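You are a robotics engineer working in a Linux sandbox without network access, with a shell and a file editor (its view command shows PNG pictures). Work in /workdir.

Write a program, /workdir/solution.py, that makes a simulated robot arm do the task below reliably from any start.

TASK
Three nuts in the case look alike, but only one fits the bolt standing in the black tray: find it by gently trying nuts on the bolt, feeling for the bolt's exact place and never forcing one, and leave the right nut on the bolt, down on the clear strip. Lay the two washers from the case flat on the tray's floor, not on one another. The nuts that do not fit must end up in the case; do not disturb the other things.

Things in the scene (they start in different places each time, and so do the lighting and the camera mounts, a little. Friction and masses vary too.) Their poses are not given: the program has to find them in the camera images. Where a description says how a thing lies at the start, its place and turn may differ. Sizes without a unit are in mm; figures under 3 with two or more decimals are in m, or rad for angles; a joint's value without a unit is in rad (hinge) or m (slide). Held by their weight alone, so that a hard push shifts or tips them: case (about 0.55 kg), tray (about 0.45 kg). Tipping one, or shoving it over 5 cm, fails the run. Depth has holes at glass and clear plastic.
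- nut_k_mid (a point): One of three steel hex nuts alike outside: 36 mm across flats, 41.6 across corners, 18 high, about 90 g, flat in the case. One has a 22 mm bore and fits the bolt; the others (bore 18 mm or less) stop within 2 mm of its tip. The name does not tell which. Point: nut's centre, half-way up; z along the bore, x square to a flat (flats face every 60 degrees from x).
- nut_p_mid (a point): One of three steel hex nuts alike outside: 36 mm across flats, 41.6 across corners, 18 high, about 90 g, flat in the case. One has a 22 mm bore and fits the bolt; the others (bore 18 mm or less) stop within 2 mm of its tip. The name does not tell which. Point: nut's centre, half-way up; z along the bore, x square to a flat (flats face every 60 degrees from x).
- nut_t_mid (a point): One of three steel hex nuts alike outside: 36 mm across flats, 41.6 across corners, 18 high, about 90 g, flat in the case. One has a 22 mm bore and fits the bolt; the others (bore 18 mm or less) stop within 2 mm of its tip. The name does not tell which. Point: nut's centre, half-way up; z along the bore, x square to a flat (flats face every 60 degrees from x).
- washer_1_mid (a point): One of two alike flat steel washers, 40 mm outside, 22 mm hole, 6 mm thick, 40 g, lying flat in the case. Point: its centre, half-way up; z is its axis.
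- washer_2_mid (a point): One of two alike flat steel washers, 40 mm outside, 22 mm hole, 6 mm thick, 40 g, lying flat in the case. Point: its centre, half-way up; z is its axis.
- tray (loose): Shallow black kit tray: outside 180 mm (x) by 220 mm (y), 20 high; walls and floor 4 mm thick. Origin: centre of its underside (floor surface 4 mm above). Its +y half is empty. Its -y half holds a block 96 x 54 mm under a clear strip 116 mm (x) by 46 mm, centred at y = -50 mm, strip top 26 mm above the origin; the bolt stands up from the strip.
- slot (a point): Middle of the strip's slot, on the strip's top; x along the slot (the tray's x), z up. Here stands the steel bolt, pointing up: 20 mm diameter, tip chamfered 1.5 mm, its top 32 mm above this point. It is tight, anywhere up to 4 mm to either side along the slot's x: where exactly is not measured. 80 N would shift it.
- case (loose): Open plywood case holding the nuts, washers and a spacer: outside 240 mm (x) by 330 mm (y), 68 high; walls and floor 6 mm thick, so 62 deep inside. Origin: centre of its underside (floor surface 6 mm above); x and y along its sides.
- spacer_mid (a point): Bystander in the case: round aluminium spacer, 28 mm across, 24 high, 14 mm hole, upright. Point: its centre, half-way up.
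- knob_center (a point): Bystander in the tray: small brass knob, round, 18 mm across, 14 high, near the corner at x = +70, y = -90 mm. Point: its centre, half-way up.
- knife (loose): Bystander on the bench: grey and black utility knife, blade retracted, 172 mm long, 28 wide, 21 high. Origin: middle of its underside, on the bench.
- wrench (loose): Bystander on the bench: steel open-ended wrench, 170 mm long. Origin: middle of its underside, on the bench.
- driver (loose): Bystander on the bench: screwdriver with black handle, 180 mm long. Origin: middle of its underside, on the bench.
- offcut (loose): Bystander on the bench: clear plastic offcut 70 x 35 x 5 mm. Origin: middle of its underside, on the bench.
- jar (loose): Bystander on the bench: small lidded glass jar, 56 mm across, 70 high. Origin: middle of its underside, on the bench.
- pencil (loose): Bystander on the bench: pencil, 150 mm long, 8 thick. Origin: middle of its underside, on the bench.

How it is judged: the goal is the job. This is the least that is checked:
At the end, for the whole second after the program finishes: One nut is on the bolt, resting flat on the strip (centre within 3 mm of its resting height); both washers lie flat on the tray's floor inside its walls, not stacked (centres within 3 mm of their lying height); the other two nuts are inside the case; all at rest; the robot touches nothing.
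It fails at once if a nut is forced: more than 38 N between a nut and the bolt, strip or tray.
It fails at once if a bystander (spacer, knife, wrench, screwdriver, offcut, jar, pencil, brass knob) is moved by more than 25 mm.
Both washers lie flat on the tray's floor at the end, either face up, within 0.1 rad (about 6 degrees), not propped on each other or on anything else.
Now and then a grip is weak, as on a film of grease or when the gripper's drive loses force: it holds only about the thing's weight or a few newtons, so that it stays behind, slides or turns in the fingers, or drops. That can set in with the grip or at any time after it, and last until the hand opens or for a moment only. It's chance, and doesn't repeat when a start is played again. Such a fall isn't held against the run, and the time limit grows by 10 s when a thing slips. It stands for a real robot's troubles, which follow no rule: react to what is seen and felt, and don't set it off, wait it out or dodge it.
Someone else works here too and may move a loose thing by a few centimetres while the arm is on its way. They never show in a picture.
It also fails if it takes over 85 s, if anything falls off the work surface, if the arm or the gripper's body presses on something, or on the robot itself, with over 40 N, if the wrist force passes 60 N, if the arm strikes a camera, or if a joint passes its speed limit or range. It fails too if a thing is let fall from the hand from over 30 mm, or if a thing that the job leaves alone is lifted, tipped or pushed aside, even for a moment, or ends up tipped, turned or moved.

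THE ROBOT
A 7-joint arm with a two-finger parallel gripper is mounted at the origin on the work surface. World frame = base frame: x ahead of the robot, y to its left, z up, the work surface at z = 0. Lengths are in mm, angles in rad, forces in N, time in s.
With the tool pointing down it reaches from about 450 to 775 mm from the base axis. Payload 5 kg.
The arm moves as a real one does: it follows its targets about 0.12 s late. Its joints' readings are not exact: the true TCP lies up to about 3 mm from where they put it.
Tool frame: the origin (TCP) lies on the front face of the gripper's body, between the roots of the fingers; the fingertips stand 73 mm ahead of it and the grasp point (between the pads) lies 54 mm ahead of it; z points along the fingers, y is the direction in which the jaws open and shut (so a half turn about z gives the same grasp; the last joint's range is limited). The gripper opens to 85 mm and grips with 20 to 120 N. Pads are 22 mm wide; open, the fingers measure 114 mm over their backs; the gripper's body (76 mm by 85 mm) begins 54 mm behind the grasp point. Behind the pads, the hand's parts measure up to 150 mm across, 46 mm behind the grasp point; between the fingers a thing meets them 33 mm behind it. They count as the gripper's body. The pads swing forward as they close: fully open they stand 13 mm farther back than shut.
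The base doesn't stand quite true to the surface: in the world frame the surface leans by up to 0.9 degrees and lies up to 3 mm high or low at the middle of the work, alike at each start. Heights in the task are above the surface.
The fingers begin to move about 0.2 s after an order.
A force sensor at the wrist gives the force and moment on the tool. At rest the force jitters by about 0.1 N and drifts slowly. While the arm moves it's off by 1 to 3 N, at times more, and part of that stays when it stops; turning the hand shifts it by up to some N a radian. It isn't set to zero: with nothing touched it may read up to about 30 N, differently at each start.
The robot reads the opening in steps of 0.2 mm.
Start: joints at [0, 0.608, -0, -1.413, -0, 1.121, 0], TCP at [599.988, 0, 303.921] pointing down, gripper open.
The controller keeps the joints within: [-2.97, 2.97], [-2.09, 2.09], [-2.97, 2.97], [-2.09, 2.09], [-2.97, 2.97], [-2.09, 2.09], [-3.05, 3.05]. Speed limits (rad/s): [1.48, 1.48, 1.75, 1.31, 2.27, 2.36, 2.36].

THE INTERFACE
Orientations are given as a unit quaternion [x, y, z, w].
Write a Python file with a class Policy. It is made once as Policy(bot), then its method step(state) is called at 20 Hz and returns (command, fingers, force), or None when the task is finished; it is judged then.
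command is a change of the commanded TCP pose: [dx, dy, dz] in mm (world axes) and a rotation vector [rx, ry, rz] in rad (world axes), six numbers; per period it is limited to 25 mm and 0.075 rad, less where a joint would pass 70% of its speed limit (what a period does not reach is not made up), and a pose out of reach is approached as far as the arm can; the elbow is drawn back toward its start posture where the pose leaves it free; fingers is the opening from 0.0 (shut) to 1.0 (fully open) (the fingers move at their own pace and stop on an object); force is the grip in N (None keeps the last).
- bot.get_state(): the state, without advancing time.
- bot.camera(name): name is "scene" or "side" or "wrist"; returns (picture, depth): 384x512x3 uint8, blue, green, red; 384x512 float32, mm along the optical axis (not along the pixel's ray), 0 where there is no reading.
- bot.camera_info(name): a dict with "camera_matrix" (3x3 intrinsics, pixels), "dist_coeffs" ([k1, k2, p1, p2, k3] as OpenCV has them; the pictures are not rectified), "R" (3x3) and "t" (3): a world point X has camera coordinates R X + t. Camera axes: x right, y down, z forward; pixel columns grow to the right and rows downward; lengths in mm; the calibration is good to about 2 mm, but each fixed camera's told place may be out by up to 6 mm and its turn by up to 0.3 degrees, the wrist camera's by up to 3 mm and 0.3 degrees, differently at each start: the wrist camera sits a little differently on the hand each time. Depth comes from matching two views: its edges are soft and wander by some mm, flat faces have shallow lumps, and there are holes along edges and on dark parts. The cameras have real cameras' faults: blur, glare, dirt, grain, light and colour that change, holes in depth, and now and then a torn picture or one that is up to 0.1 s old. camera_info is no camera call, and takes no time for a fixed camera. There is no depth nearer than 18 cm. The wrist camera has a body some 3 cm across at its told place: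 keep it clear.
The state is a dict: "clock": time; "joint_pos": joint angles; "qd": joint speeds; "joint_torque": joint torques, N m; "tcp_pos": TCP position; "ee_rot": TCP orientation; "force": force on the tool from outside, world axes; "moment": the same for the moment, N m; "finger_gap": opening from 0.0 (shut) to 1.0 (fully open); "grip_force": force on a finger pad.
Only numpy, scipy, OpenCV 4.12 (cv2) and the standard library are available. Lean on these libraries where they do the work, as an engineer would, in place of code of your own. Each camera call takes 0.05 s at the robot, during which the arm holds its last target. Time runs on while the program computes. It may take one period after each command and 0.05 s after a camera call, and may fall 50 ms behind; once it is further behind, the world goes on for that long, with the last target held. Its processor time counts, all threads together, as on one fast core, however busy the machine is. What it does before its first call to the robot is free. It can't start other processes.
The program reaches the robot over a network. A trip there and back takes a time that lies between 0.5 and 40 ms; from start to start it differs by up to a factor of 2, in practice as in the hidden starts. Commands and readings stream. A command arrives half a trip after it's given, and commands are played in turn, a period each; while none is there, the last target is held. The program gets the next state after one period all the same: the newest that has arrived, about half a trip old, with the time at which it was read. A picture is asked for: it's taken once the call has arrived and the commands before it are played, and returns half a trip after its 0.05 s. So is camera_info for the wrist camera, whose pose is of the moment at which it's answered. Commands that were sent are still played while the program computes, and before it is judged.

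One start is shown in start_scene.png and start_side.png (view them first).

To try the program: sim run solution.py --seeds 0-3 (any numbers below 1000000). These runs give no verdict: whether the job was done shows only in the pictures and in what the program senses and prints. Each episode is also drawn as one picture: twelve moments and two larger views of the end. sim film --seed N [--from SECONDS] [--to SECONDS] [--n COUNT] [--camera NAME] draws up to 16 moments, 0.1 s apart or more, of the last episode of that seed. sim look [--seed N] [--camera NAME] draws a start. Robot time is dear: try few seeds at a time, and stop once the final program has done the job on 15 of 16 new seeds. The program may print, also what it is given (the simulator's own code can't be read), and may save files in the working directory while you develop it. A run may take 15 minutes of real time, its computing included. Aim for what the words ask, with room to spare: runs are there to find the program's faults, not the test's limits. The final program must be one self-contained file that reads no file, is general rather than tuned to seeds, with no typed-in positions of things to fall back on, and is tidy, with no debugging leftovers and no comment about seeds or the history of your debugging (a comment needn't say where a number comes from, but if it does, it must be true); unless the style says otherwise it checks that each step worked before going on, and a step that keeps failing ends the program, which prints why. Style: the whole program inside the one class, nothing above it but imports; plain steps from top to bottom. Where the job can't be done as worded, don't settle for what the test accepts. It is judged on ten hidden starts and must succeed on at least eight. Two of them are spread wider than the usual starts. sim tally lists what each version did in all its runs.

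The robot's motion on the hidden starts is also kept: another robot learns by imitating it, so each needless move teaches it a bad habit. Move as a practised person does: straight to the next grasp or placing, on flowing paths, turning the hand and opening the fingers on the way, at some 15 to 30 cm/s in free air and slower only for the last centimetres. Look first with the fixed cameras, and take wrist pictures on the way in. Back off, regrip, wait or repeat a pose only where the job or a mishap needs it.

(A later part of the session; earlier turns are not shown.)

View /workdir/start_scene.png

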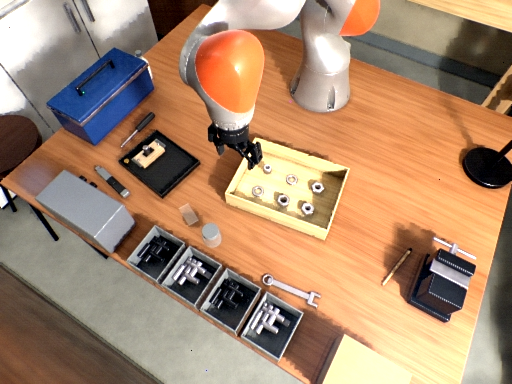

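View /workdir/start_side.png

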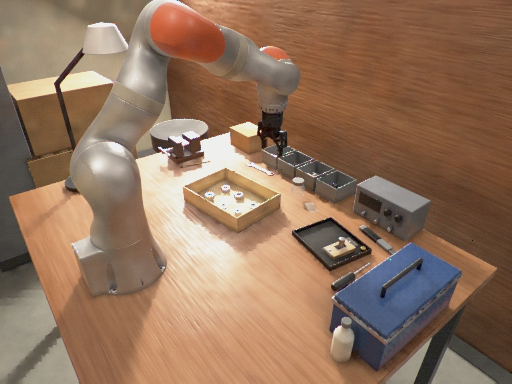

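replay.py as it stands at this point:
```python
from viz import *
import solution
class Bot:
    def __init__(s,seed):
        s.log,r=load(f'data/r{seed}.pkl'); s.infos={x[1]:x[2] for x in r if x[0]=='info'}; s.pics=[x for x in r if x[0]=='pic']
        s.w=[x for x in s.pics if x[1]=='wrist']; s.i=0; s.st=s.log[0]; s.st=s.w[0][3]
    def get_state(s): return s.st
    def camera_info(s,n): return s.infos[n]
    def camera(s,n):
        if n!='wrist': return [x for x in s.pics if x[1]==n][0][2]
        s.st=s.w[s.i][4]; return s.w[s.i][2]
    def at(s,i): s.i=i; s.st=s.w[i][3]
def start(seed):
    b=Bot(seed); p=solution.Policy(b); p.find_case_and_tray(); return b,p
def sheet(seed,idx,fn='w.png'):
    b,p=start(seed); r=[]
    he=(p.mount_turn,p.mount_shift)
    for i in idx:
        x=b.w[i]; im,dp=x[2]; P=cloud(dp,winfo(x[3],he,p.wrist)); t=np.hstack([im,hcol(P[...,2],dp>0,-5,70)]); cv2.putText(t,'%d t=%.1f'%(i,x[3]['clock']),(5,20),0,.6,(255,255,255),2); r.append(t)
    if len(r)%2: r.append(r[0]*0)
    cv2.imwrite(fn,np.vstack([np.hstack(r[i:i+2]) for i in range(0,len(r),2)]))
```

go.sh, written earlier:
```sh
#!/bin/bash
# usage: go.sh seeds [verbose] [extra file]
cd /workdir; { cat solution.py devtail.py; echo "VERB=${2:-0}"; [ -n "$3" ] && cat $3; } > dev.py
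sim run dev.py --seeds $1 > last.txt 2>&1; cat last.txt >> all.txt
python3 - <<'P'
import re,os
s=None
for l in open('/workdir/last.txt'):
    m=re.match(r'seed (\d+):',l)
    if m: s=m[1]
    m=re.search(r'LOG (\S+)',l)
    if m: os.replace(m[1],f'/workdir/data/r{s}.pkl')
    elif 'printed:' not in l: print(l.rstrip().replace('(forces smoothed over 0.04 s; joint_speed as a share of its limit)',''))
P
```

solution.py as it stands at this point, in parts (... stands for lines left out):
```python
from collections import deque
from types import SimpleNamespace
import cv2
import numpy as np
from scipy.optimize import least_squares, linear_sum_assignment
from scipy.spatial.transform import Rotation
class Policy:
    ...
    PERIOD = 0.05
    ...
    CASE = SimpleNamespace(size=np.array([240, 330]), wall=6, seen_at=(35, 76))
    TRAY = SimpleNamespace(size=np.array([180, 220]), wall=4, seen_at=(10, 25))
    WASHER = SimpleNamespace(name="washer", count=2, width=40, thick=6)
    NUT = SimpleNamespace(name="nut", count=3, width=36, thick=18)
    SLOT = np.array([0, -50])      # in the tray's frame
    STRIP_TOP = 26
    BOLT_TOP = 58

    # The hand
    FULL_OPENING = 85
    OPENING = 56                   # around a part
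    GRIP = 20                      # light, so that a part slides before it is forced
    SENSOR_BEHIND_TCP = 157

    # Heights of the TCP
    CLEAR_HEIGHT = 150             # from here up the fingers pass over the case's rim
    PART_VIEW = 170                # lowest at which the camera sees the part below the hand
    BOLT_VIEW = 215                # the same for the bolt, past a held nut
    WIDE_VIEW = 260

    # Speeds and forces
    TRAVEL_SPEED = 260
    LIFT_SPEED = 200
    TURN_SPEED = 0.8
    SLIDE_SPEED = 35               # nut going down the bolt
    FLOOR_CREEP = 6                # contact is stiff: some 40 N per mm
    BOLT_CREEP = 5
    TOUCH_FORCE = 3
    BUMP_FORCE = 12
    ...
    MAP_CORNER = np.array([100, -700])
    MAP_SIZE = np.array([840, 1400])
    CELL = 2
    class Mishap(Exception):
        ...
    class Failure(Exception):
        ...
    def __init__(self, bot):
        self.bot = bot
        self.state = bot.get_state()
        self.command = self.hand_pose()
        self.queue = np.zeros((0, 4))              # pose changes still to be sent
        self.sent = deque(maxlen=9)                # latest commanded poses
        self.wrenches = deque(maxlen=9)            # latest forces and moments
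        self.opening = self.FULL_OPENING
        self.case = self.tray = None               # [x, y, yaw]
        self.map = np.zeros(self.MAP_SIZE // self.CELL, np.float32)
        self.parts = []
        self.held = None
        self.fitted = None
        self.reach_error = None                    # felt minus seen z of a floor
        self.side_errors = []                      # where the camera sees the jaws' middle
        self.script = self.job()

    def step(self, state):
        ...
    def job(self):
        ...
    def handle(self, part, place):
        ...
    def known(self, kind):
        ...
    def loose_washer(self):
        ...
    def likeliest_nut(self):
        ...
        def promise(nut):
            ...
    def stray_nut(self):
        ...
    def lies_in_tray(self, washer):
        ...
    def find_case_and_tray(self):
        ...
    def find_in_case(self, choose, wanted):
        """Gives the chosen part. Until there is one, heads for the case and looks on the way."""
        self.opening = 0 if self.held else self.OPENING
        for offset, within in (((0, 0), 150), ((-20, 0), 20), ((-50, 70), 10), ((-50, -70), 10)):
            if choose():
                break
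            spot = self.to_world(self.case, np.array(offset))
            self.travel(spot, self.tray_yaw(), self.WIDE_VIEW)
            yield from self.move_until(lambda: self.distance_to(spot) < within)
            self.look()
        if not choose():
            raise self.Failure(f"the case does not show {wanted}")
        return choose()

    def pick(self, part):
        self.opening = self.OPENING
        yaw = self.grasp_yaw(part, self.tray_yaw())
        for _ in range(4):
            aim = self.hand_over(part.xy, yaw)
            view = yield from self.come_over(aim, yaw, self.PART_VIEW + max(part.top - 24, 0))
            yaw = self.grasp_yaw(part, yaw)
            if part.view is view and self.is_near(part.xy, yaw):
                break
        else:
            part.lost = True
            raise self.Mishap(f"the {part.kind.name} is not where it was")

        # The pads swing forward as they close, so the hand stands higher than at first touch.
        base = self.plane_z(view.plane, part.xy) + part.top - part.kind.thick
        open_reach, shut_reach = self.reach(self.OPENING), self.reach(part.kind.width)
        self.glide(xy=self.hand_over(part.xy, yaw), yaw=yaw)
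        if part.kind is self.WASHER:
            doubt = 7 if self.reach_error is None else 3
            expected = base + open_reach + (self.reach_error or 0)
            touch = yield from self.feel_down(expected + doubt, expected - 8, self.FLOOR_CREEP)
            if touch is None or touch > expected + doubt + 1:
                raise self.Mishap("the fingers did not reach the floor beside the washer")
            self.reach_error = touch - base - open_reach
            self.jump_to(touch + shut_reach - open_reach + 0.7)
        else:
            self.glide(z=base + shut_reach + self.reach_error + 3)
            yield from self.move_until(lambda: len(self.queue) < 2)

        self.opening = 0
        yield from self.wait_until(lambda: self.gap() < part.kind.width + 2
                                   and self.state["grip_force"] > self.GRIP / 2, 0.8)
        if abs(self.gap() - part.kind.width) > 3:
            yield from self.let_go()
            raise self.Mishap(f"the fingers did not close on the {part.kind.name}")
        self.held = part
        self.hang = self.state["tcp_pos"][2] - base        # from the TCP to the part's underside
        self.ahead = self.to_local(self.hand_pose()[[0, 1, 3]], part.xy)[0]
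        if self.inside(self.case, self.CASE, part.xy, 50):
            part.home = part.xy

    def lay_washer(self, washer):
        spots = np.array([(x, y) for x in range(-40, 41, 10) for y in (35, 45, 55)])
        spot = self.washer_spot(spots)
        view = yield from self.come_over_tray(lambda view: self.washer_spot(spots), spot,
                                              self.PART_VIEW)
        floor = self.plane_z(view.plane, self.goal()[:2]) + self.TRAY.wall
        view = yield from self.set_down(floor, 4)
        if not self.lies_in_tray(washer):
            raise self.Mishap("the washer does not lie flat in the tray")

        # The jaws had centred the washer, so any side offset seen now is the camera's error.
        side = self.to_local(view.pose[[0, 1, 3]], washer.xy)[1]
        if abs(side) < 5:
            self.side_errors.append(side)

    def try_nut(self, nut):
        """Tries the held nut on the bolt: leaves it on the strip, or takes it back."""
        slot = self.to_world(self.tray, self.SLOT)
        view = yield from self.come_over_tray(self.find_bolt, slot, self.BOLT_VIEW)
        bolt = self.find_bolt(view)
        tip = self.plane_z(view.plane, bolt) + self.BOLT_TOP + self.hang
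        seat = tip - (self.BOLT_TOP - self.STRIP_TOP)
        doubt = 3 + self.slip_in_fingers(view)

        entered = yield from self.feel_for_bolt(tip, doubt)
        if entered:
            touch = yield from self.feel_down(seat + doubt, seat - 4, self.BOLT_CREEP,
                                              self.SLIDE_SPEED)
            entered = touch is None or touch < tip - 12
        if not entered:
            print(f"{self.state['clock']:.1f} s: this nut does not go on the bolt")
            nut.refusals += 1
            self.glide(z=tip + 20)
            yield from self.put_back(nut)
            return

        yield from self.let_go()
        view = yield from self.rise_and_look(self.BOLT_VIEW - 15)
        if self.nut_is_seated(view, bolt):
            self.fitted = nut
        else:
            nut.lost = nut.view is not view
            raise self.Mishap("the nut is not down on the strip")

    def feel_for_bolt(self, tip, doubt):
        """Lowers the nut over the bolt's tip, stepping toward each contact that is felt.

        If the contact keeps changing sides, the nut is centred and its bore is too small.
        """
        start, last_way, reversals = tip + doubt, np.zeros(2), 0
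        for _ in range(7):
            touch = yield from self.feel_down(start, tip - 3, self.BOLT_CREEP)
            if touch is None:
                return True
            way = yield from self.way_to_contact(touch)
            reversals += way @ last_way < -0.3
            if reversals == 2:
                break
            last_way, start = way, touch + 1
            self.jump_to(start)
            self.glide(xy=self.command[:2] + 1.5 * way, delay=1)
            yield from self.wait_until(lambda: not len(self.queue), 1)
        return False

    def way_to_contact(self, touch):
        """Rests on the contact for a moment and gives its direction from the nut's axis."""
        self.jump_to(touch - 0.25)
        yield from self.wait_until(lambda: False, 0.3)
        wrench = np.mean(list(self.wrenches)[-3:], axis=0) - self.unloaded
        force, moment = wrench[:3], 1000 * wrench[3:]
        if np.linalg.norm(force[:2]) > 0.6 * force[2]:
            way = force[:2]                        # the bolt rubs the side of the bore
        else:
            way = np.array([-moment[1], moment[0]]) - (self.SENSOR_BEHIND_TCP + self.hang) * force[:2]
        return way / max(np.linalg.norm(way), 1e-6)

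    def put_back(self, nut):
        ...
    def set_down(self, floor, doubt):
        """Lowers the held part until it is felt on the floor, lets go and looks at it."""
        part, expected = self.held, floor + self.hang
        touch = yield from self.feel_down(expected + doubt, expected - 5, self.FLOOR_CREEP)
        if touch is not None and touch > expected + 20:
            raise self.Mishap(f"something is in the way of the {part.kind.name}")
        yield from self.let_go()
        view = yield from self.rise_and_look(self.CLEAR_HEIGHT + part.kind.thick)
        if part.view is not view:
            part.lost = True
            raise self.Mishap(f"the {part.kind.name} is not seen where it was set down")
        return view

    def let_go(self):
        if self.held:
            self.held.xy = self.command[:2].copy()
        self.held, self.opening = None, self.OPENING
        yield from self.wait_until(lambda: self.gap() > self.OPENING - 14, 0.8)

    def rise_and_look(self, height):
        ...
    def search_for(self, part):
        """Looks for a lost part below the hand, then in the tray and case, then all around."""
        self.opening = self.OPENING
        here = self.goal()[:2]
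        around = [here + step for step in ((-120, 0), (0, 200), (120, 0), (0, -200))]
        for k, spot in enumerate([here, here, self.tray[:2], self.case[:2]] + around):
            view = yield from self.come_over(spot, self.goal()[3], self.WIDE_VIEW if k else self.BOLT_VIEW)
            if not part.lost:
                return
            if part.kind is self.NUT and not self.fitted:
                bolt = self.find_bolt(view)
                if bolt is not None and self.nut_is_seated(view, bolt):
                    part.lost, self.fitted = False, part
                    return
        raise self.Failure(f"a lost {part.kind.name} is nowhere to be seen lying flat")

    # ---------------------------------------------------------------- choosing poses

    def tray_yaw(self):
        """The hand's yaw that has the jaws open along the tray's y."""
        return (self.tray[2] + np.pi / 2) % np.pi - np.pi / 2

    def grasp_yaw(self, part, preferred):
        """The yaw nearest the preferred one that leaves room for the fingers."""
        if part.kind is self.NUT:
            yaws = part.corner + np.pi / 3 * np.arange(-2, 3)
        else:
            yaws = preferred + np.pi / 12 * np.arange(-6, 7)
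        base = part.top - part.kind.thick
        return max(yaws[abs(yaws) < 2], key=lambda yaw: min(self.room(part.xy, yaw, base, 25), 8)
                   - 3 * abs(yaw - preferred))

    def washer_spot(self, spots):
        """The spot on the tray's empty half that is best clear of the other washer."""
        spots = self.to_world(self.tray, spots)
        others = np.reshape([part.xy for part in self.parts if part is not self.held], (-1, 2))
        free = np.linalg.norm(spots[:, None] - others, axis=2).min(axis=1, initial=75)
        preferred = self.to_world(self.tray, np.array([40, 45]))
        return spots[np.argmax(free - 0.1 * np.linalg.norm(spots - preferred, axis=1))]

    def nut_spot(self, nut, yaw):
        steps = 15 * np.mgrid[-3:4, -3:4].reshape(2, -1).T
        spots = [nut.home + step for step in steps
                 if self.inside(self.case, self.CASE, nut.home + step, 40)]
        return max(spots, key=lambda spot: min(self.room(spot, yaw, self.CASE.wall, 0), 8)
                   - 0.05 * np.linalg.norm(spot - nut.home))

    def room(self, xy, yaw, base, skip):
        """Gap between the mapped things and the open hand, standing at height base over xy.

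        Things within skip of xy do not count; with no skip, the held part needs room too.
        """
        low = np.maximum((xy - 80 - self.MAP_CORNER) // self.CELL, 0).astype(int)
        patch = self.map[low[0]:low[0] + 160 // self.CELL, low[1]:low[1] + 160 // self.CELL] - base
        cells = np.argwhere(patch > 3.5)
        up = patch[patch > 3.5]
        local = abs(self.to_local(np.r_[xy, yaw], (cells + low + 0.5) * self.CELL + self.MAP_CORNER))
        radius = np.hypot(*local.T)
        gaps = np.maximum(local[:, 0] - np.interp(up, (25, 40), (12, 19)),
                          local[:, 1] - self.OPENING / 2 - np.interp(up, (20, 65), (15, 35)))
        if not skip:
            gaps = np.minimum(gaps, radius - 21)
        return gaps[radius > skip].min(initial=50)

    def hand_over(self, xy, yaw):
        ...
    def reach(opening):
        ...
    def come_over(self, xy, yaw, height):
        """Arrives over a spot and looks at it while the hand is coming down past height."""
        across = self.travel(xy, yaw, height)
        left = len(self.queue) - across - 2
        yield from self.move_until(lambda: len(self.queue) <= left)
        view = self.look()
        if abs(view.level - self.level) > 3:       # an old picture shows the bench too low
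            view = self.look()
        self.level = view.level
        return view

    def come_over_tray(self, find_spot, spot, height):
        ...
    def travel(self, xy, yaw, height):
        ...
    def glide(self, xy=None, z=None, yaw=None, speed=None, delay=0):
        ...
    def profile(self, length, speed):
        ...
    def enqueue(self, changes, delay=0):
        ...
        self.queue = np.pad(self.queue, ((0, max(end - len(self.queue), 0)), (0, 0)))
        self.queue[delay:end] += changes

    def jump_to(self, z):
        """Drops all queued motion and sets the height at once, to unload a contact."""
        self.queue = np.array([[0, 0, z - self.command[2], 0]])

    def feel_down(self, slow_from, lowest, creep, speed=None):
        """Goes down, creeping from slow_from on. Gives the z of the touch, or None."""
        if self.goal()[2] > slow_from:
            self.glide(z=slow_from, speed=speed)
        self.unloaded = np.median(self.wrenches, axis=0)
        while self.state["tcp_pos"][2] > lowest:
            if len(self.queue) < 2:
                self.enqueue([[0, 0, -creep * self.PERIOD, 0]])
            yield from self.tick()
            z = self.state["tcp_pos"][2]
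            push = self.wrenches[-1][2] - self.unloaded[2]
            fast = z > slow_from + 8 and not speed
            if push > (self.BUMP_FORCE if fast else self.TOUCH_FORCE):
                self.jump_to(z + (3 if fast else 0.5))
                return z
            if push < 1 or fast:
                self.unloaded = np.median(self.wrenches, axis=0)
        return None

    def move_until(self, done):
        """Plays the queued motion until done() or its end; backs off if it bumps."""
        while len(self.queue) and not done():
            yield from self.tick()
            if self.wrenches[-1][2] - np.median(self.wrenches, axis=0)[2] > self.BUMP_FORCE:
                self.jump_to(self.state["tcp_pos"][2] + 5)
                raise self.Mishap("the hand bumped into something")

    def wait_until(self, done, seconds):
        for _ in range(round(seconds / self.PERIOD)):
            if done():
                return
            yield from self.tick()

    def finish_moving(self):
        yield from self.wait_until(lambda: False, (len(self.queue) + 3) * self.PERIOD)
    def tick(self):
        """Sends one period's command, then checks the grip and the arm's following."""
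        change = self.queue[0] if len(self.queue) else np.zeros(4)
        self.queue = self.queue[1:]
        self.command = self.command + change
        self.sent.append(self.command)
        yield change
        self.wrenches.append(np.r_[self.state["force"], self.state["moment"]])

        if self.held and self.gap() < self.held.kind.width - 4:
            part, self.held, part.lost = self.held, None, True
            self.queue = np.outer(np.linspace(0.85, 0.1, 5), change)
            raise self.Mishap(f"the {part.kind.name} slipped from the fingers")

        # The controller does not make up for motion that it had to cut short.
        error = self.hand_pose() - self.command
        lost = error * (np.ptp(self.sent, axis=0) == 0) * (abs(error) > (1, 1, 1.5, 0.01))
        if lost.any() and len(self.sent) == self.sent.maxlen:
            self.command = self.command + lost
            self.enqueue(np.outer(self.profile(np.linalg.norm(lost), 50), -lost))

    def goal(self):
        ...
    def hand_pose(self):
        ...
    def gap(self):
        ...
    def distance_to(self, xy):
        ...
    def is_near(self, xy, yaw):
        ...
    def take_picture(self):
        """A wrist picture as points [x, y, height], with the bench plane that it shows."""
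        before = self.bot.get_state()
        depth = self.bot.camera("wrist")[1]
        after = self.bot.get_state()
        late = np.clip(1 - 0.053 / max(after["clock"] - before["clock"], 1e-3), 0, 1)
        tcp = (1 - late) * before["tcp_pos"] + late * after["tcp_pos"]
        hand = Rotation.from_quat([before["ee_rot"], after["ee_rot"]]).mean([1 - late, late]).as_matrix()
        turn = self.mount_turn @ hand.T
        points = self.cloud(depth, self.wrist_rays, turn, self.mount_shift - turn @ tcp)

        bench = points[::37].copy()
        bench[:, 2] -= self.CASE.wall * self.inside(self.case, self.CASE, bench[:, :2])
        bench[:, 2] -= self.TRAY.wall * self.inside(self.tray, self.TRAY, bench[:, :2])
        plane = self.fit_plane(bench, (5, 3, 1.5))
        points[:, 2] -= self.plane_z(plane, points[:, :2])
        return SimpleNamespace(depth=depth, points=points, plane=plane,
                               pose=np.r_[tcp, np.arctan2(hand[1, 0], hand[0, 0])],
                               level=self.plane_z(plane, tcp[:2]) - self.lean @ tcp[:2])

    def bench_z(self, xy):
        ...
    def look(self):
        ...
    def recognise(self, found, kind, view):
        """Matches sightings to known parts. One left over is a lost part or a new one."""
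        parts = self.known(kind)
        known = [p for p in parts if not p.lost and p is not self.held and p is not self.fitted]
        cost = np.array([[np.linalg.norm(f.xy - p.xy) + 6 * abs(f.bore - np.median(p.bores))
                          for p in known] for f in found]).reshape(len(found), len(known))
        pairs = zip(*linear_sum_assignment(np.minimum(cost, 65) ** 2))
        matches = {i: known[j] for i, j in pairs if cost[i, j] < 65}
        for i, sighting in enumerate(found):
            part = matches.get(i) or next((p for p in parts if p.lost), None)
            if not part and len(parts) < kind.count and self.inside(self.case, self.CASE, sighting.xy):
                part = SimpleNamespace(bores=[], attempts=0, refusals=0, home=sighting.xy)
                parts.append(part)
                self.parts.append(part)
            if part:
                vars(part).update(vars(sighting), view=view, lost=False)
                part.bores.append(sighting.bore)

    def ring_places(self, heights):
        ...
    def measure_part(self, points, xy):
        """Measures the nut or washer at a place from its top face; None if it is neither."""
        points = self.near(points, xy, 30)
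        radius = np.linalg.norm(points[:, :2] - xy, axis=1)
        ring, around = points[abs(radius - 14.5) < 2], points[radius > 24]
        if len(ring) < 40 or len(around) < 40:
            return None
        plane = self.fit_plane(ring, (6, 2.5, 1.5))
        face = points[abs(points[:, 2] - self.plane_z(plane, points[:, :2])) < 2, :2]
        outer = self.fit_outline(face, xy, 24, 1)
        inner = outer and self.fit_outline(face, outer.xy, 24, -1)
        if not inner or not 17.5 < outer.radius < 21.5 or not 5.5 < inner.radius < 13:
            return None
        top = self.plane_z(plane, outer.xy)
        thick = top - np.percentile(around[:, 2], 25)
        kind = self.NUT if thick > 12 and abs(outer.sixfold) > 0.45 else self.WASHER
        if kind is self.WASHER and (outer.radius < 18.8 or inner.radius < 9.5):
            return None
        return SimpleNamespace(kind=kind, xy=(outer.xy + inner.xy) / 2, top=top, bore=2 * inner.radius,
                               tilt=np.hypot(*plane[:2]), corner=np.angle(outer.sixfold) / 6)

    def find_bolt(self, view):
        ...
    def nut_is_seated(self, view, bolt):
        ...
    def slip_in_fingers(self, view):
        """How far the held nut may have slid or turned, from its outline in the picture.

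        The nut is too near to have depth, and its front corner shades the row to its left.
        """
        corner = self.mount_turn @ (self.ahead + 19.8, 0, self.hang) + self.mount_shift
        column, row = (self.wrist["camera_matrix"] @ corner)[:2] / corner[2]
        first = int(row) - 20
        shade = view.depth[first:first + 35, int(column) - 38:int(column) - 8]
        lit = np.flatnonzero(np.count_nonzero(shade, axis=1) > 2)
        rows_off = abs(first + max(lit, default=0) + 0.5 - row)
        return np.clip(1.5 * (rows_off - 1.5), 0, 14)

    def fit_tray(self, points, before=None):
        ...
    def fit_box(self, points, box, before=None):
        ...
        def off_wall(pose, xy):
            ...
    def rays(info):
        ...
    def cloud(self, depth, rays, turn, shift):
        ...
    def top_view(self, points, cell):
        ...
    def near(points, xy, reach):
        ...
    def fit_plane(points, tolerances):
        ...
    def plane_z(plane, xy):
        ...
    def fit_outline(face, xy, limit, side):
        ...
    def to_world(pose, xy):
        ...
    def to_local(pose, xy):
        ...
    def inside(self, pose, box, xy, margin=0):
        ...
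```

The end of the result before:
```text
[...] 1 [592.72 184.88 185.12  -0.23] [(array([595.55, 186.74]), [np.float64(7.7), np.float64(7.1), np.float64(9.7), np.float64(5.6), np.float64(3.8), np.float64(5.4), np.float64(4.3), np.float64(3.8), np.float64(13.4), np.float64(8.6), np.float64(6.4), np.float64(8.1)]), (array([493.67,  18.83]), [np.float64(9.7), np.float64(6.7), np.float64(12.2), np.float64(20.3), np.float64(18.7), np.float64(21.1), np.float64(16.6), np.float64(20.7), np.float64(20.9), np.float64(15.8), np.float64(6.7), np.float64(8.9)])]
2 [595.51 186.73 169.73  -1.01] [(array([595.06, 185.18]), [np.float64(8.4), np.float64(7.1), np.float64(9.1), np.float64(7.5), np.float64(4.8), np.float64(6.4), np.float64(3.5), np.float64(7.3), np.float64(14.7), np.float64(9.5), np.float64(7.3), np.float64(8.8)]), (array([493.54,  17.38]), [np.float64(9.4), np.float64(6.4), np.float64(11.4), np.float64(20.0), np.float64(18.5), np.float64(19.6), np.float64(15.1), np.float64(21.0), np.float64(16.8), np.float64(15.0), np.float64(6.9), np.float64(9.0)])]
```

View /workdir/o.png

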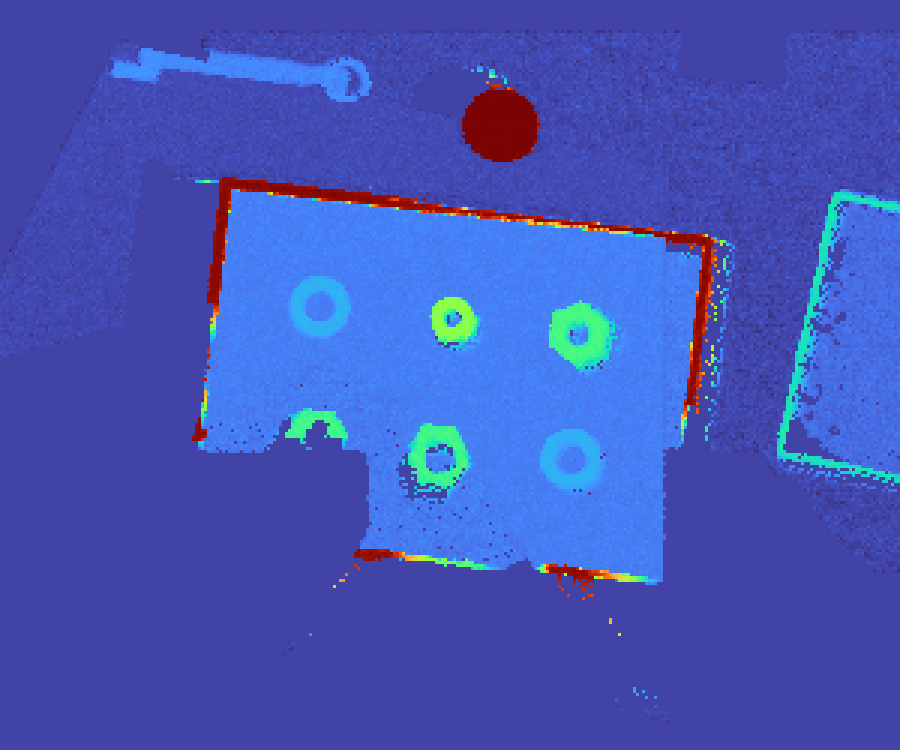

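```bash
cd /workdir; python3 - <<'E'
from replay import *
for seed in range(11):
    b,p=start(seed); out=[]; fp=[]
    for i in range(len(b.w)):
        b.at(i); v=p.take_picture(); x=b.w[i]; vz=(x[4]['tcp_pos'][2]-x[3]['tcp_pos'][2])/(x[4]['clock']-x[3]['clock'])
        out.append('%s%.1f(%d)'%('c' if p.inside(p.case,p.CASE,v.pose[:2]) else 't',v.level,vz))
        for xy in p.ring_places(p.top_view(v.points,2)):
            f=p.measure_part(v.points,xy)
            if f and not(p.inside(p.case,p.CASE,f.xy) or p.inside(p.tray,p.TRAY,f.xy)): fp.append(f.xy)
    g=np.array([l['grip_force'] for l in b.log if l['open']==0 and 'pick' not in l['tag'] and l['finger_gap']>.4])
    print(seed,' '.join(out),'| grip',np.percentile(g,[0,2,50,98,100]),fp, 'trip',np.mean([x[4]['clock']-x[3]['clock'] for x in b.w]).round(3))
E
```

```text
0 c8.9(0) c8.3(0) c7.0(-94) c8.1(-76) t9.9(-91) t9.0(214) c7.4(-87) c8.0(-2) t8.7(-89) t8.6(212) c8.8(-93) t10.2(-91) t11.0(207) | grip [18.58 19.71 20.09 20.18 20.2 ] [] trip 0.063
1 t7.2(0) c7.1(0) c7.3(-77) t7.1(-91) t6.2(213) c7.7(-90) t6.2(-90) t7.7(209) c6.6(-89) t6.3(-89) t7.8(207) | grip [18.71 19.93 20.17 20.34 20.45] [] trip 0.062
2 t3.9(0) c3.1(1) c2.4(-90) c3.5(-77) t4.6(-88) t6.2(208) c3.4(-91) t4.5(-89) t6.0(207) c3.5(-91) t5.0(-88) t6.6(203) | grip [18.85 19.86 20.1  20.18 20.18] [] trip 0.064
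3 t6.5(0) c5.1(-142) t7.1(-105) t7.1(186) c6.2(0) c5.3(-128) t7.1(-103) t8.7(184) c5.2(-103) t7.5(-105) t6.7(186) | grip [18.93 19.83 20.15 20.17 20.42] [] trip 0.063
4 c5.0(0) c3.9(-140) c4.7(-2) t5.2(-104) t6.8(192) c3.8(-103) t4.7(-101) t6.3(192) c3.7(-105) c4.3(14) c3.8(-103) t5.2(-105) t6.8(191) | grip [ 5.1  19.2  20.16 20.51 23.41] [] trip 0.066
5 t5.2(0) c4.3(-145) t4.8(-104) t6.3(193) c5.5(-105) t4.6(-105) t4.5(197) c5.0(0) c4.3(-124) t4.6(-105) t6.1(189) | grip [ 7.1   7.53 20.11 27.22 27.47] [] trip 0.065
6 c6.8(0) c7.1(-145) t7.1(-106) t6.1(189) c7.2(-108) t7.1(-105) t6.2(189) c7.0(-106) t6.3(-104) t7.8(185) | grip [18.83 19.93 20.15 20.18 20.46] [] trip 0.06
7 c7.4(0) c6.6(-145) t7.0(-105) t8.5(183) c7.0(0) c6.3(-128) t6.6(-103) t8.1(183) c7.9(-107) c7.5(6) c7.9(-105) t7.6(-105) t6.7(196) | grip [ 0.   19.79 20.15 20.18 20.4 ] [] trip 0.063
8 c5.8(0) c6.4(-147) t4.9(-104) t6.4(182) c5.1(-106) c5.7(-12) t4.7(-103) t6.3(182) c5.4(-99) t4.6(-103) t4.7(197) | grip [18.5  19.39 20.16 20.18 20.26] [] trip 0.065
9 c7.0(0) c6.7(-144) t5.4(-104) t6.9(184) c7.4(-99) t5.3(-105) t5.3(185) c6.6(-100) t6.6(-106) t7.2(185) | grip [18.92 19.79 20.18 20.18 20.27] [] trip 0.065
10 t4.1(0) c2.7(-140) t4.6(-105) t5.4(194) c3.5(0) c3.9(-130) t3.7(-104) t5.3(192) c4.1(-102) t4.2(-103) t4.2(187) | grip [13.01 13.06 20.16 20.19 20.67] [] trip 0.063
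```

```bash
cd /workdir; python3 - <<'E'
s=open('solution.py').read()
def rep(a,b):
    global s
    assert s.count(a)==1,(s.count(a),a); s=s.replace(a,b)
def between(a,b,new):
    global s
    i=s.index(a); j=s.index(b,i); s=s[:i]+new+s[j:]
rep("OPENING = 56 ","OPENING = 53 ")
rep("1 - 0.053 /","1 - 0.055 /")
rep('''        self.held = None
        self.fitted = None
''','''        self.held = None
        self.hang = self.ahead = 0                 # the held part's underside, seen from the TCP
        self.faltered = False                      # the grip on it has been weak
        self.fitted = None
''')
rep('''(((0, 0), 150), ((-20, 0), 20), ((-50, 70), 10), ((-50, -70), 10)):''','''(((-25, 0), 140), ((-25, 0), 20), ((-60, 70), 10), ((-60, -70), 10)):''')
rep("self.travel(spot, self.tray_yaw(), self.WIDE_VIEW)","self.travel(spot, self.tray_yaw(), self.CASE_VIEW)")
rep("    WIDE_VIEW = 260\n","    CASE_VIEW = 200\n    WIDE_VIEW = 280\n")
between("    def pick(","    def lay_washer(",'''    def pick(self, part):
        self.opening = self.OPENING
        yaw = self.grasp_yaw(part, self.tray_yaw(), 6)
        for _ in range(4):
            height = self.PART_VIEW + max(part.top - 24, 0)
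            view = yield from self.come_over(self.hand_over(part.xy, yaw), yaw, height)
            yaw = self.grasp_yaw(part, yaw, 2)
            if part.view is view and self.is_near(part.xy, yaw):
                break
        else:
            part.lost = True
            raise self.Mishap(f"the {part.kind.name} is not where it was")

        base = self.plane_z(view.plane, part.xy) + part.top - part.kind.thick
        self.glide(xy=self.hand_over(part.xy, yaw), yaw=yaw)
        if part.kind is self.WASHER:
            yield from self.straddle_washer(base)
        else:
            self.glide(z=base + self.reach(self.NUT.width) + self.reach_error + 3)
            yield from self.move_until(lambda: len(self.queue) < 2)

        self.opening = 0
        yield from self.wait_until(lambda: self.gap() < part.kind.width + 2
                                   and self.state["grip_force"] > 0.85 * self.GRIP, 0.7)
        if abs(self.gap() - part.kind.width) > 3:
            yield from self.let_go()
            raise self.Mishap(f"the fingers did not close on the {part.kind.name}")
        self.held, self.faltered = part, False
        self.hang = self.state["tcp_pos"][2] - base
        self.ahead = self.to_local(self.hand_pose()[[0, 1, 3]], part.xy)[0]
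        if self.inside(self.case, self.CASE, part.xy, 50):
            part.home = part.xy

    def straddle_washer(self, base):
        """Feels the floor with the fingertips, then leaves them room to swing shut above it."""
        expected = base + self.reach(self.OPENING) + (self.reach_error or 0)
        above, below = (5.5, 9) if self.reach_error is None else (3, 1.5)
        touch = yield from self.feel_down(expected + above, expected - below, self.FLOOR_CREEP)
        if touch is None and self.reach_error is not None:
            touch = expected - 1                   # the washer lies on top of something
        if touch is None or touch > expected + above + 1:
            raise self.Mishap("the fingers did not find the floor beside the washer")
        if self.reach_error is None:
            self.reach_error = touch - expected
        self.jump_to(touch + self.reach(self.WASHER.width) - self.reach(self.OPENING) + 0.7)

''')
between("    def lay_washer(","        # The jaws had centred",'''    def lay_washer(self, washer):
        view, spot = yield from self.come_over_tray(lambda view: self.washer_spot(),
                                                    self.washer_spot(), self.PART_VIEW)
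        floor = self.plane_z(view.plane, spot) + self.TRAY.wall
        view = yield from self.set_down(floor, 3.5 + washer.tilt * self.WASHER.width / 2)
        if not self.lies_in_tray(washer):
            raise self.Mishap("the washer does not lie flat in the tray")

''')
between("    def try_nut(","    def way_to_contact(",'''    def try_nut(self, nut):
        """Tries the held nut on the bolt: leaves it on the strip, or takes it back."""
        slot = self.to_world(self.tray, self.SLOT)
        view, bolt = yield from self.come_over_tray(self.find_bolt, slot, self.BOLT_VIEW)
        tip = self.plane_z(view.plane, bolt) + self.BOLT_TOP + self.hang
        goes_on = yield from self.feel_onto_bolt(tip, 3 + self.slip_in_fingers(view))
        if not goes_on:
            print(f"{self.state['clock']:.1f} s: this nut does not go on the bolt")
            nut.refusals += 1
            self.glide(z=tip + 70)
            yield from self.move_until(lambda: self.command[2] > tip + 15)
            yield from self.put_back(nut)
            return

        yield from self.let_go()
        view = yield from self.rise_and_look(self.PART_VIEW + 15)
        if not self.nut_is_seated(view, bolt):
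            nut.lost = nut.view is not view
            raise self.Mishap("the nut is not down on the strip")
        self.fitted = nut

    def feel_onto_bolt(self, tip, doubt):
        """Lowers the nut over the bolt, stepping toward each contact that stops it early.

        If the contact keeps changing sides, the nut is centred and its bore is too small.
        tip is the TCP's z when the nut meets the bolt's tip, give or take doubt.
        """
        seat = tip - (self.BOLT_TOP - self.STRIP_TOP)
        start, last_way, reversals = tip + doubt, np.zeros(2), 0
        for _ in range(8):
            touch = yield from self.feel_down(start, tip - 3, self.BOLT_CREEP)
            if touch is None:
                touch = yield from self.feel_down(seat + doubt, seat - 4, self.BOLT_CREEP, self.SLIDE_SPEED)
            if touch is None or touch < seat + doubt + self.SLIP * self.faltered:
                return True
            way = yield from self.way_to_contact(touch)
            reversals += way @ last_way < -0.3
            if reversals == 2:
                break
            last_way, start = way, touch + 1
            self.jump_to(start)
            self.glide(xy=self.command[:2] + 1.5 * way, delay=1)
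            yield from self.wait_until(lambda: not len(self.queue), 1)
        return touch < tip - 12

''')
rep("    SENSOR_BEHIND_TCP = 157\n","    SLIP = 13                      # how far a part can slide in the fingers and still be held\n    SENSOR_BEHIND_TCP = 157\n")
rep("self.gap() > self.OPENING - 14","self.gap() > self.WASHER.width + 2")
between("    def grasp_yaw(","    def nut_spot(",'''    def grasp_yaw(self, part, preferred, room):
        """The yaw nearest the preferred one that leaves that much room for the fingers."""
        if part.kind is self.NUT:
            yaws = part.corner + np.pi / 3 * np.arange(-2, 3)
        elif part.tilt > 0.2:                      # leaning: grip it across its level diameter
            yaws = part.uphill + np.pi * np.arange(-1, 2)
        else:
            yaws = preferred + np.pi / 12 * np.arange(-6, 7)
        base = part.top - part.kind.thick
        return max(yaws[abs(yaws) < 2], key=lambda yaw: min(self.room(part.xy, yaw, base, 25), room)
                   - 3 * abs(yaw - preferred))

    def washer_spot(self):
        """A spot on the tray's empty half that is well clear of the other parts."""
        spots = self.to_world(self.tray, np.mgrid[-40:41:10, 35:56:10].reshape(2, -1).T)
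        others = np.reshape([part.xy for part in self.parts if part is not self.held], (-1, 2))
        free = np.linalg.norm(spots[:, None] - others, axis=2).min(axis=1, initial=75)
        preferred = self.to_world(self.tray, np.array([40, 45]))
        return spots[np.argmax(free - 0.1 * np.linalg.norm(spots - preferred, axis=1))]

''')
rep("base, 25), room)","base, 25), room)")
rep('''        gaps = np.maximum(local[:, 0] - np.interp(up, (25, 40), (12, 19)),
                          local[:, 1] - self.OPENING / 2 - np.interp(up, (20, 65), (15, 35)))
''','''        finger = np.interp(up, (22, 34), (15, 33))         # the links stand out behind the pads
        gaps = np.maximum(local[:, 0] - 14, local[:, 1] - self.OPENING / 2 - finger)
''')
rep("self.CASE.wall, 0), 8)","self.CASE.wall, 0), 4)")
rep("                    return view\n","                    return view, spot\n")
between("    def feel_down(","    def move_until(",'''    def feel_down(self, slow_from, lowest, creep, speed=None):
        """Goes down, creeping from slow_from on. Gives the z of the touch, or None.

        Once the grip has faltered the part may hang lower, so the creep begins higher up.
        """
        wary = self.faltered
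        slow_from += self.SLIP * wary
        if self.goal()[2] > slow_from:
            self.glide(z=slow_from, speed=speed)
        self.unloaded = np.median(self.wrenches, axis=0)
        while self.state["tcp_pos"][2] > lowest:
            if len(self.queue) < 2:
                self.enqueue([[0, 0, -creep * self.PERIOD, 0]])
            yield from self.tick()
            z = self.state["tcp_pos"][2]
            push = self.wrenches[-1][2] - self.unloaded[2]
            in_free_air = z > slow_from + 8 and not speed
            if push > (self.BUMP_FORCE if in_free_air else self.TOUCH_FORCE):
                self.jump_to(z + (3 if in_free_air else 0.5))
                return z
            if push < 1 or in_free_air:
                self.unloaded = np.median(self.wrenches, axis=0)
            if self.faltered and not wary:
                wary, slow_from = True, slow_from + self.SLIP
                self.queue[:, 2] = 0
                self.glide(z=min(slow_from, self.command[2]), speed=speed)
                self.queue = self.queue[:len(np.trim_zeros(self.queue.any(axis=1), "b"))]
        return None

''')
rep('''            raise self.Mishap(f"the {part.kind.name} slipped from the fingers")
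''','''            raise self.Mishap(f"the {part.kind.name} slipped from the fingers")
        self.faltered = bool(self.held) and (self.faltered or abs(self.state["grip_force"] - self.GRIP) > 4)
''')
rep(" and p is not self.held and p is not self.fitted]"," and p is not self.held]")
rep("tilt=np.hypot(*plane[:2]), corner","tilt=np.hypot(*plane[:2]), uphill=np.arctan2(plane[1], plane[0]),\n                               corner")
rep("return np.clip(1.5 * (rows_off - 1.5), 0, 14)","return 0 if self.faltered else np.clip(1.5 * (rows_off - 2), 0, self.SLIP)")
rep("self.BOLT_VIEW)\n            if not part.lost","self.CASE_VIEW)\n            if not part.lost")
rep('''        for offset, within in''','''        for offset, within in''')
open('solution.py','w').write(s)
E
cat > inj_wrong.py <<'E'
_Q=Policy
class Policy(_Q):
    # test: try the narrowest nuts first
    def likeliest_nut(s):
        n=s.known(s.NUT)
        if len(n)<3: return None
        return s.held or min(n,key=lambda p:np.median(p.bores)+10*p.refusals)
E
cat > inj_off.py <<'E'
_Q=Policy
class Policy(_Q):
    # test: mislocate the bolt
    def find_bolt(s,v):
        b=super().find_bolt(v)
        if b is None or not s.held: return b
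        if not hasattr(s,'_e'):
            r=np.random.default_rng(); a=r.uniform(0,6.28); s._e=r.uniform(2,6)*np.array([np.cos(a),np.sin(a)]); s.say('INJECT',s._e.round(1))
        return b+s._e
E
./go.sh 11-12 0 inj_wrong.py; ./go.sh 13-16 0 inj_off.py; python3 plot.py 11
```

View /workdir/plot.png

```text
seed 11: ran (64.89 s, 0.11 s of it while the program computed)
  peaks : {'wrist_N': 21.88, 'joint_speed': 0.47}
    3.17 feel None from 81.1 to 66.6 touch 75.6 (5.5 below slow)
    7.28 feel washer from 82.6 to 74.0 touch 78.0 (4.7 below slow)
    12.10 feel None from 79.0 to 74.5 touch 75.7 (3.3 below slow)
    16.72 feel washer from 81.7 to 73.1 touch 78.0 (3.7 below slow)
    20.74 try [16.7 17.4] [18.7, 21.8, 17.0] side [-0.99 -0.8 ] reach 0.0 ahead -0.0
    25.20 feel nut from 140.8 to 133.3 touch 136.2 (4.6 below slow)
    25.50 way [0.42 0.91] [-0.65 -0.81  5.58 -0.06  0.09 -0.01]
    26.00 feel nut from 137.2 to 133.3 touch 136.3 (0.8 below slow)
    26.30 way [ 0.71 -0.71] [-1.64  0.77  8.77  0.15  0.35 -0.01]
    26.80 feel nut from 137.3 to 133.3 touch 136.5 (0.9 below slow)
    27.10 way [-0.73 -0.69] [-0.84  0.87  6.    0.14  0.26  0.01]
    27.70 feel nut from 137.5 to 133.3 touch 136.1 (1.3 below slow)
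    28.00 way [-0.11  0.99] [-1.22  0.84  7.99  0.24  0.29  0.  ]
    28.0 s: this nut does not go on the bolt
    32.48 feel nut from 85.8 to 76.8 touch 82.7 (3.1 below slow)
    35.90 try [19.2 18.2 18.5 18.3 18.1 18.4] [18.4, 21.7, 17.0] side [-0.99 -0.8 ] reach 0.0 ahead -0.0
    41.57 feel nut from 138.5 to 132.5 touch 138.9 (-0.4 below slow)
    41.87 way [0.84 0.55] [ 1.52  0.18  4.74  0.05 -0.37 -0.01]
    42.27 feel nut from 139.9 to 132.5 touch 139.6 (0.4 below slow)
    42.57 way [-0.99  0.12] [-1.38 -0.57  4.26 -0.12  0.42 -0.01]
    43.07 feel nut from 140.6 to 132.5 touch 139.7 (0.8 below slow)
    43.37 way [-0.9  -0.43] [-0.44  0.54  5.5   0.12  0.12  0.01]
    43.87 feel nut from 140.7 to 132.5 touch 139.8 (0.9 below slow)
    44.17 way [ 0.03 -1.  ] [-1.02  1.01  7.69  0.18  0.23  0.02]
    44.72 feel nut from 140.8 to 132.5 touch 139.7 (1.1 below slow)
    45.02 way [0.22 0.98] [-0.83  0.5   8.31  0.18  0.18  0.01]
    45.0 s: this nut does not go on the bolt
    50.03 feel nut from 85.7 to 76.7 touch 86.3 (-0.6 below slow)
    54.36 try [21.5 21.8 21.8 21.7 21.6 21.5 22.3] [18.3, 21.7, 17.2] side [-0.99 -0.8 ] reach 0.0 ahead -0.0
    59.52 feel nut from 139.4 to 133.4 None
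    61.97 feel nut from 107.4 to 100.4 touch 100.3 (7.1 below slow)
    63.08 seated True nut-bolt [-0.71 -0.13]
    Done: the nut is down on the strip and both washers lie in the tray.
seed 12: ran (63.72 s, 0.13 s of it while the program computed)
  peaks : {'wrist_N': 24.43, 'joint_speed': 0.49}
    4.08 feel None from 85.7 to 71.2 touch 76.6 (9.1 below slow)
    8.74 feel washer from 79.7 to 71.1 touch 76.3 (3.4 below slow)
    13.78 feel None from 79.0 to 74.5 touch 77.1 (2.0 below slow)
    18.93 feel washer from 81.2 to 72.5 touch 76.9 (4.4 below slow)
    24.48 try [17.7 17.5] [21.6, 18.5, 17.6] side [0.67 0.63] reach -3.6 ahead 0.0
    28.63 feel nut from 136.9 to 130.2 touch 132.4 (4.4 below slow)
    28.93 way [-0.91  0.41] [-0.09 -0.85  6.32 -0.1   0.23  0.  ]
    29.43 feel nut from 133.4 to 130.2 touch 132.5 (0.9 below slow)
    29.73 way [ 0.71 -0.71] [-0.81 -0.29  5.02 -0.1   0.16  0.  ]
    30.28 feel nut from 133.5 to 130.2 touch 132.4 (1.1 below slow)
    30.58 way [0.12 0.99] [-0.87 -0.41  4.96 -0.03  0.19  0.01]
    30.6 s: this nut does not go on the bolt
    34.64 feel nut from 87.0 to 77.3 touch 81.8 (5.2 below slow)
    38.77 try [18.3 18.7 18.9 17.8 18.2 17.9 18.7] [21.9, 18.3, 17.4] side [0.67 0.63] reach -3.6 ahead 0.0
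    43.63 feel nut from 136.8 to 130.2 touch 132.2 (4.6 below slow)
    43.93 way [-0.99  0.1 ] [-1.28  0.09  4.21  0.04  0.46 -0.01]
    44.53 feel nut from 133.2 to 130.2 touch 131.9 (1.3 below slow)
    44.83 way [ 1.   -0.08] [ 2.04 -0.16  2.57 -0.07 -0.45 -0.  ]
    45.33 feel nut from 132.9 to 130.2 touch 132.1 (0.8 below slow)
    45.63 way [-1.    0.04] [-2.47  0.1   3.32  0.03  0.48  0.01]
    45.6 s: this nut does not go on the bolt
    50.86 feel nut from 86.9 to 77.3 touch 82.6 (4.3 below slow)
    53.88 try [21.5 22.1 21.6 22.  21.9 22.4] [22.0, 18.3, 17.3] side [0.67 0.63] reach -3.6 ahead 0.0
    59.14 feel nut from 136.8 to 130.2 None
    60.79 feel nut from 104.8 to 97.2 touch 101.5 (3.3 below slow)
    61.91 seated True nut-bolt [ 0.85 -0.26]
    Done: the nut is down on the strip and both washers lie in the tray.
seed 11 drawn, picture: /workdir/pics/film_23_11.png
seed 12 drawn, picture: /workdir/pics/film_23_12.png
2 run
seed 13: ran (34.3 s, 0.12 s of it while the program computed)
  peaks : {'wrist_N': 18.52, 'joint_speed': 0.55}
    3.48 feel None from 84.0 to 69.5 touch 76.4 (7.6 below slow)
    8.09 feel washer from 80.8 to 72.1 touch 77.0 (3.8 below slow)
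    13.31 feel None from 80.7 to 76.2 touch 76.7 (4.0 below slow)
    18.32 feel washer from 81.0 to 72.4 touch 77.5 (3.5 below slow)
    24.32 try [22.8 22.4] [18.6, 16.9, 22.6] side [-1.46 -1.49] reach -2.1 ahead -0.0
    26.93 INJECT [-2.1 -1.8]
    28.53 feel nut from 137.9 to 131.3 touch 133.3 (4.6 below slow)
    28.83 way [0.34 0.94] [ 0.81  2.22  2.48  0.56 -0.2  -0.  ]
    29.78 feel nut from 134.3 to 131.3 None
    31.38 feel nut from 105.9 to 98.3 touch 102.8 (3.1 below slow)
    32.49 seated True nut-bolt [-0.54 -0.86]
    Done: the nut is down on the strip and both washers lie in the tray.
seed 14: ran (35.16 s, 0.09 s of it while the program computed)
  peaks : {'wrist_N': 21.98, 'joint_speed': 0.4}
    3.83 feel None from 84.9 to 70.4 touch 76.8 (8.2 below slow)
    9.80 feel washer from 79.1 to 70.5 touch 79.4 (-0.3 below slow)
    14.48 feel None from 78.6 to 74.1 touch 76.9 (1.7 below slow)
    19.35 feel washer from 80.9 to 72.3 touch 77.2 (3.7 below slow)
    23.73 try [22.6 22.1 21.7 22.5] [18.5, 16.9, 22.3] side [-0.29 -0.13] reach -2.7 ahead 0.0
    26.14 INJECT [ 1.9 -4.7]
    27.54 feel nut from 136.3 to 130.3 touch 132.7 (3.6 below slow)
    27.84 way [0.05 1.  ] [-1.7  -0.4   8.21 -0.02  0.39  0.01]
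    28.39 feel nut from 133.7 to 130.3 touch 132.5 (1.1 below slow)
    28.69 way [-0.3   0.95] [-1.39 -0.42  6.81 -0.03  0.34  0.01]
    29.39 feel nut from 133.5 to 130.3 touch 131.7 (1.9 below slow)
    29.69 way [-0.65  0.76] [-1.75  2.03  3.61  0.48  0.43 -0.  ]
    30.49 feel nut from 132.7 to 130.3 None
    32.24 feel nut from 104.3 to 97.3 touch 100.7 (3.5 below slow)
    33.35 seated True nut-bolt [ 0.8  -0.66]
    Done: the nut is down on the strip and both washers lie in the tray.
seed 15: ran (31.97 s, 0.12 s of it while the program computed)
  peaks : {'wrist_N': 21.55, 'joint_speed': 0.53}
    4.03 feel None from 84.7 to 70.2 touch 76.1 (8.5 below slow)
    7.85 feel washer from 80.3 to 71.8 touch 76.9 (3.5 below slow)
    12.78 feel None from 79.3 to 74.8 touch 75.6 (3.7 below slow)
    16.99 feel washer from 81.0 to 72.4 touch 77.2 (3.8 below slow)
    21.27 try [22.1 22.4] [18.2, 17.1, 22.2] side [3.1  3.22] reach -3.0 ahead 0.0
    23.94 INJECT [4.5 2.3]
    25.14 feel nut from 137.1 to 131.1 touch 134.5 (2.6 below slow)
    25.44 way [-0.82 -0.57] [-0.91  0.5   5.83  0.06  0.28 -0.02]
    26.09 feel nut from 135.5 to 131.1 touch 133.9 (1.6 below slow)
    26.39 way [-0.94 -0.34] [-2.02 -0.72  2.74 -0.22  0.51  0.01]
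    27.49 feel nut from 134.9 to 131.1 None
    29.04 feel nut from 105.1 to 98.1 touch 102.5 (2.6 below slow)
    30.16 seated True nut-bolt [0.53 0.56]
    Done: the nut is down on the strip and both washers lie in the tray.
seed 16: ran (36.0 s, 0.12 s of it while the program computed)
  peaks : {'wrist_N': 18.6, 'joint_speed': 0.48}
    4.02 feel None from 86.1 to 71.6 touch 76.5 (9.6 below slow)
    9.88 feel washer from 80.1 to 71.4 touch 79.7 (0.4 below slow)
    15.05 feel None from 79.2 to 74.7 touch 76.4 (2.8 below slow)
    21.36 feel washer from 80.4 to 71.8 touch 76.0 (4.5 below slow)
    25.82 try [21.8 22.  22.1 22.3] [18.1, 17.1, 22.0] side [0.55 0.67] reach -4.1 ahead 0.0
    28.38 INJECT [-0.4 -2.9]
    29.98 feel nut from 137.7 to 130.4 touch 133.0 (4.6 below slow)
    30.28 way [0.64 0.77] [-0.65 -0.31  3.62  0.02  0.07  0.  ]
    31.33 feel nut from 134.0 to 130.4 None
    33.08 feel nut from 105.7 to 97.4 touch 101.6 (4.1 below slow)
    34.19 seated True nut-bolt [ 0.48 -0.44]
    Done: the nut is down on the strip and both washers lie in the tray.
seed 13 drawn, picture: /workdir/pics/film_27_13.png
seed 14 drawn, picture: /workdir/pics/film_27_14.png
seed 15 drawn, picture: /workdir/pics/film_27_15.png
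seed 16 drawn, picture: /workdir/pics/film_27_16.png
4 run
```

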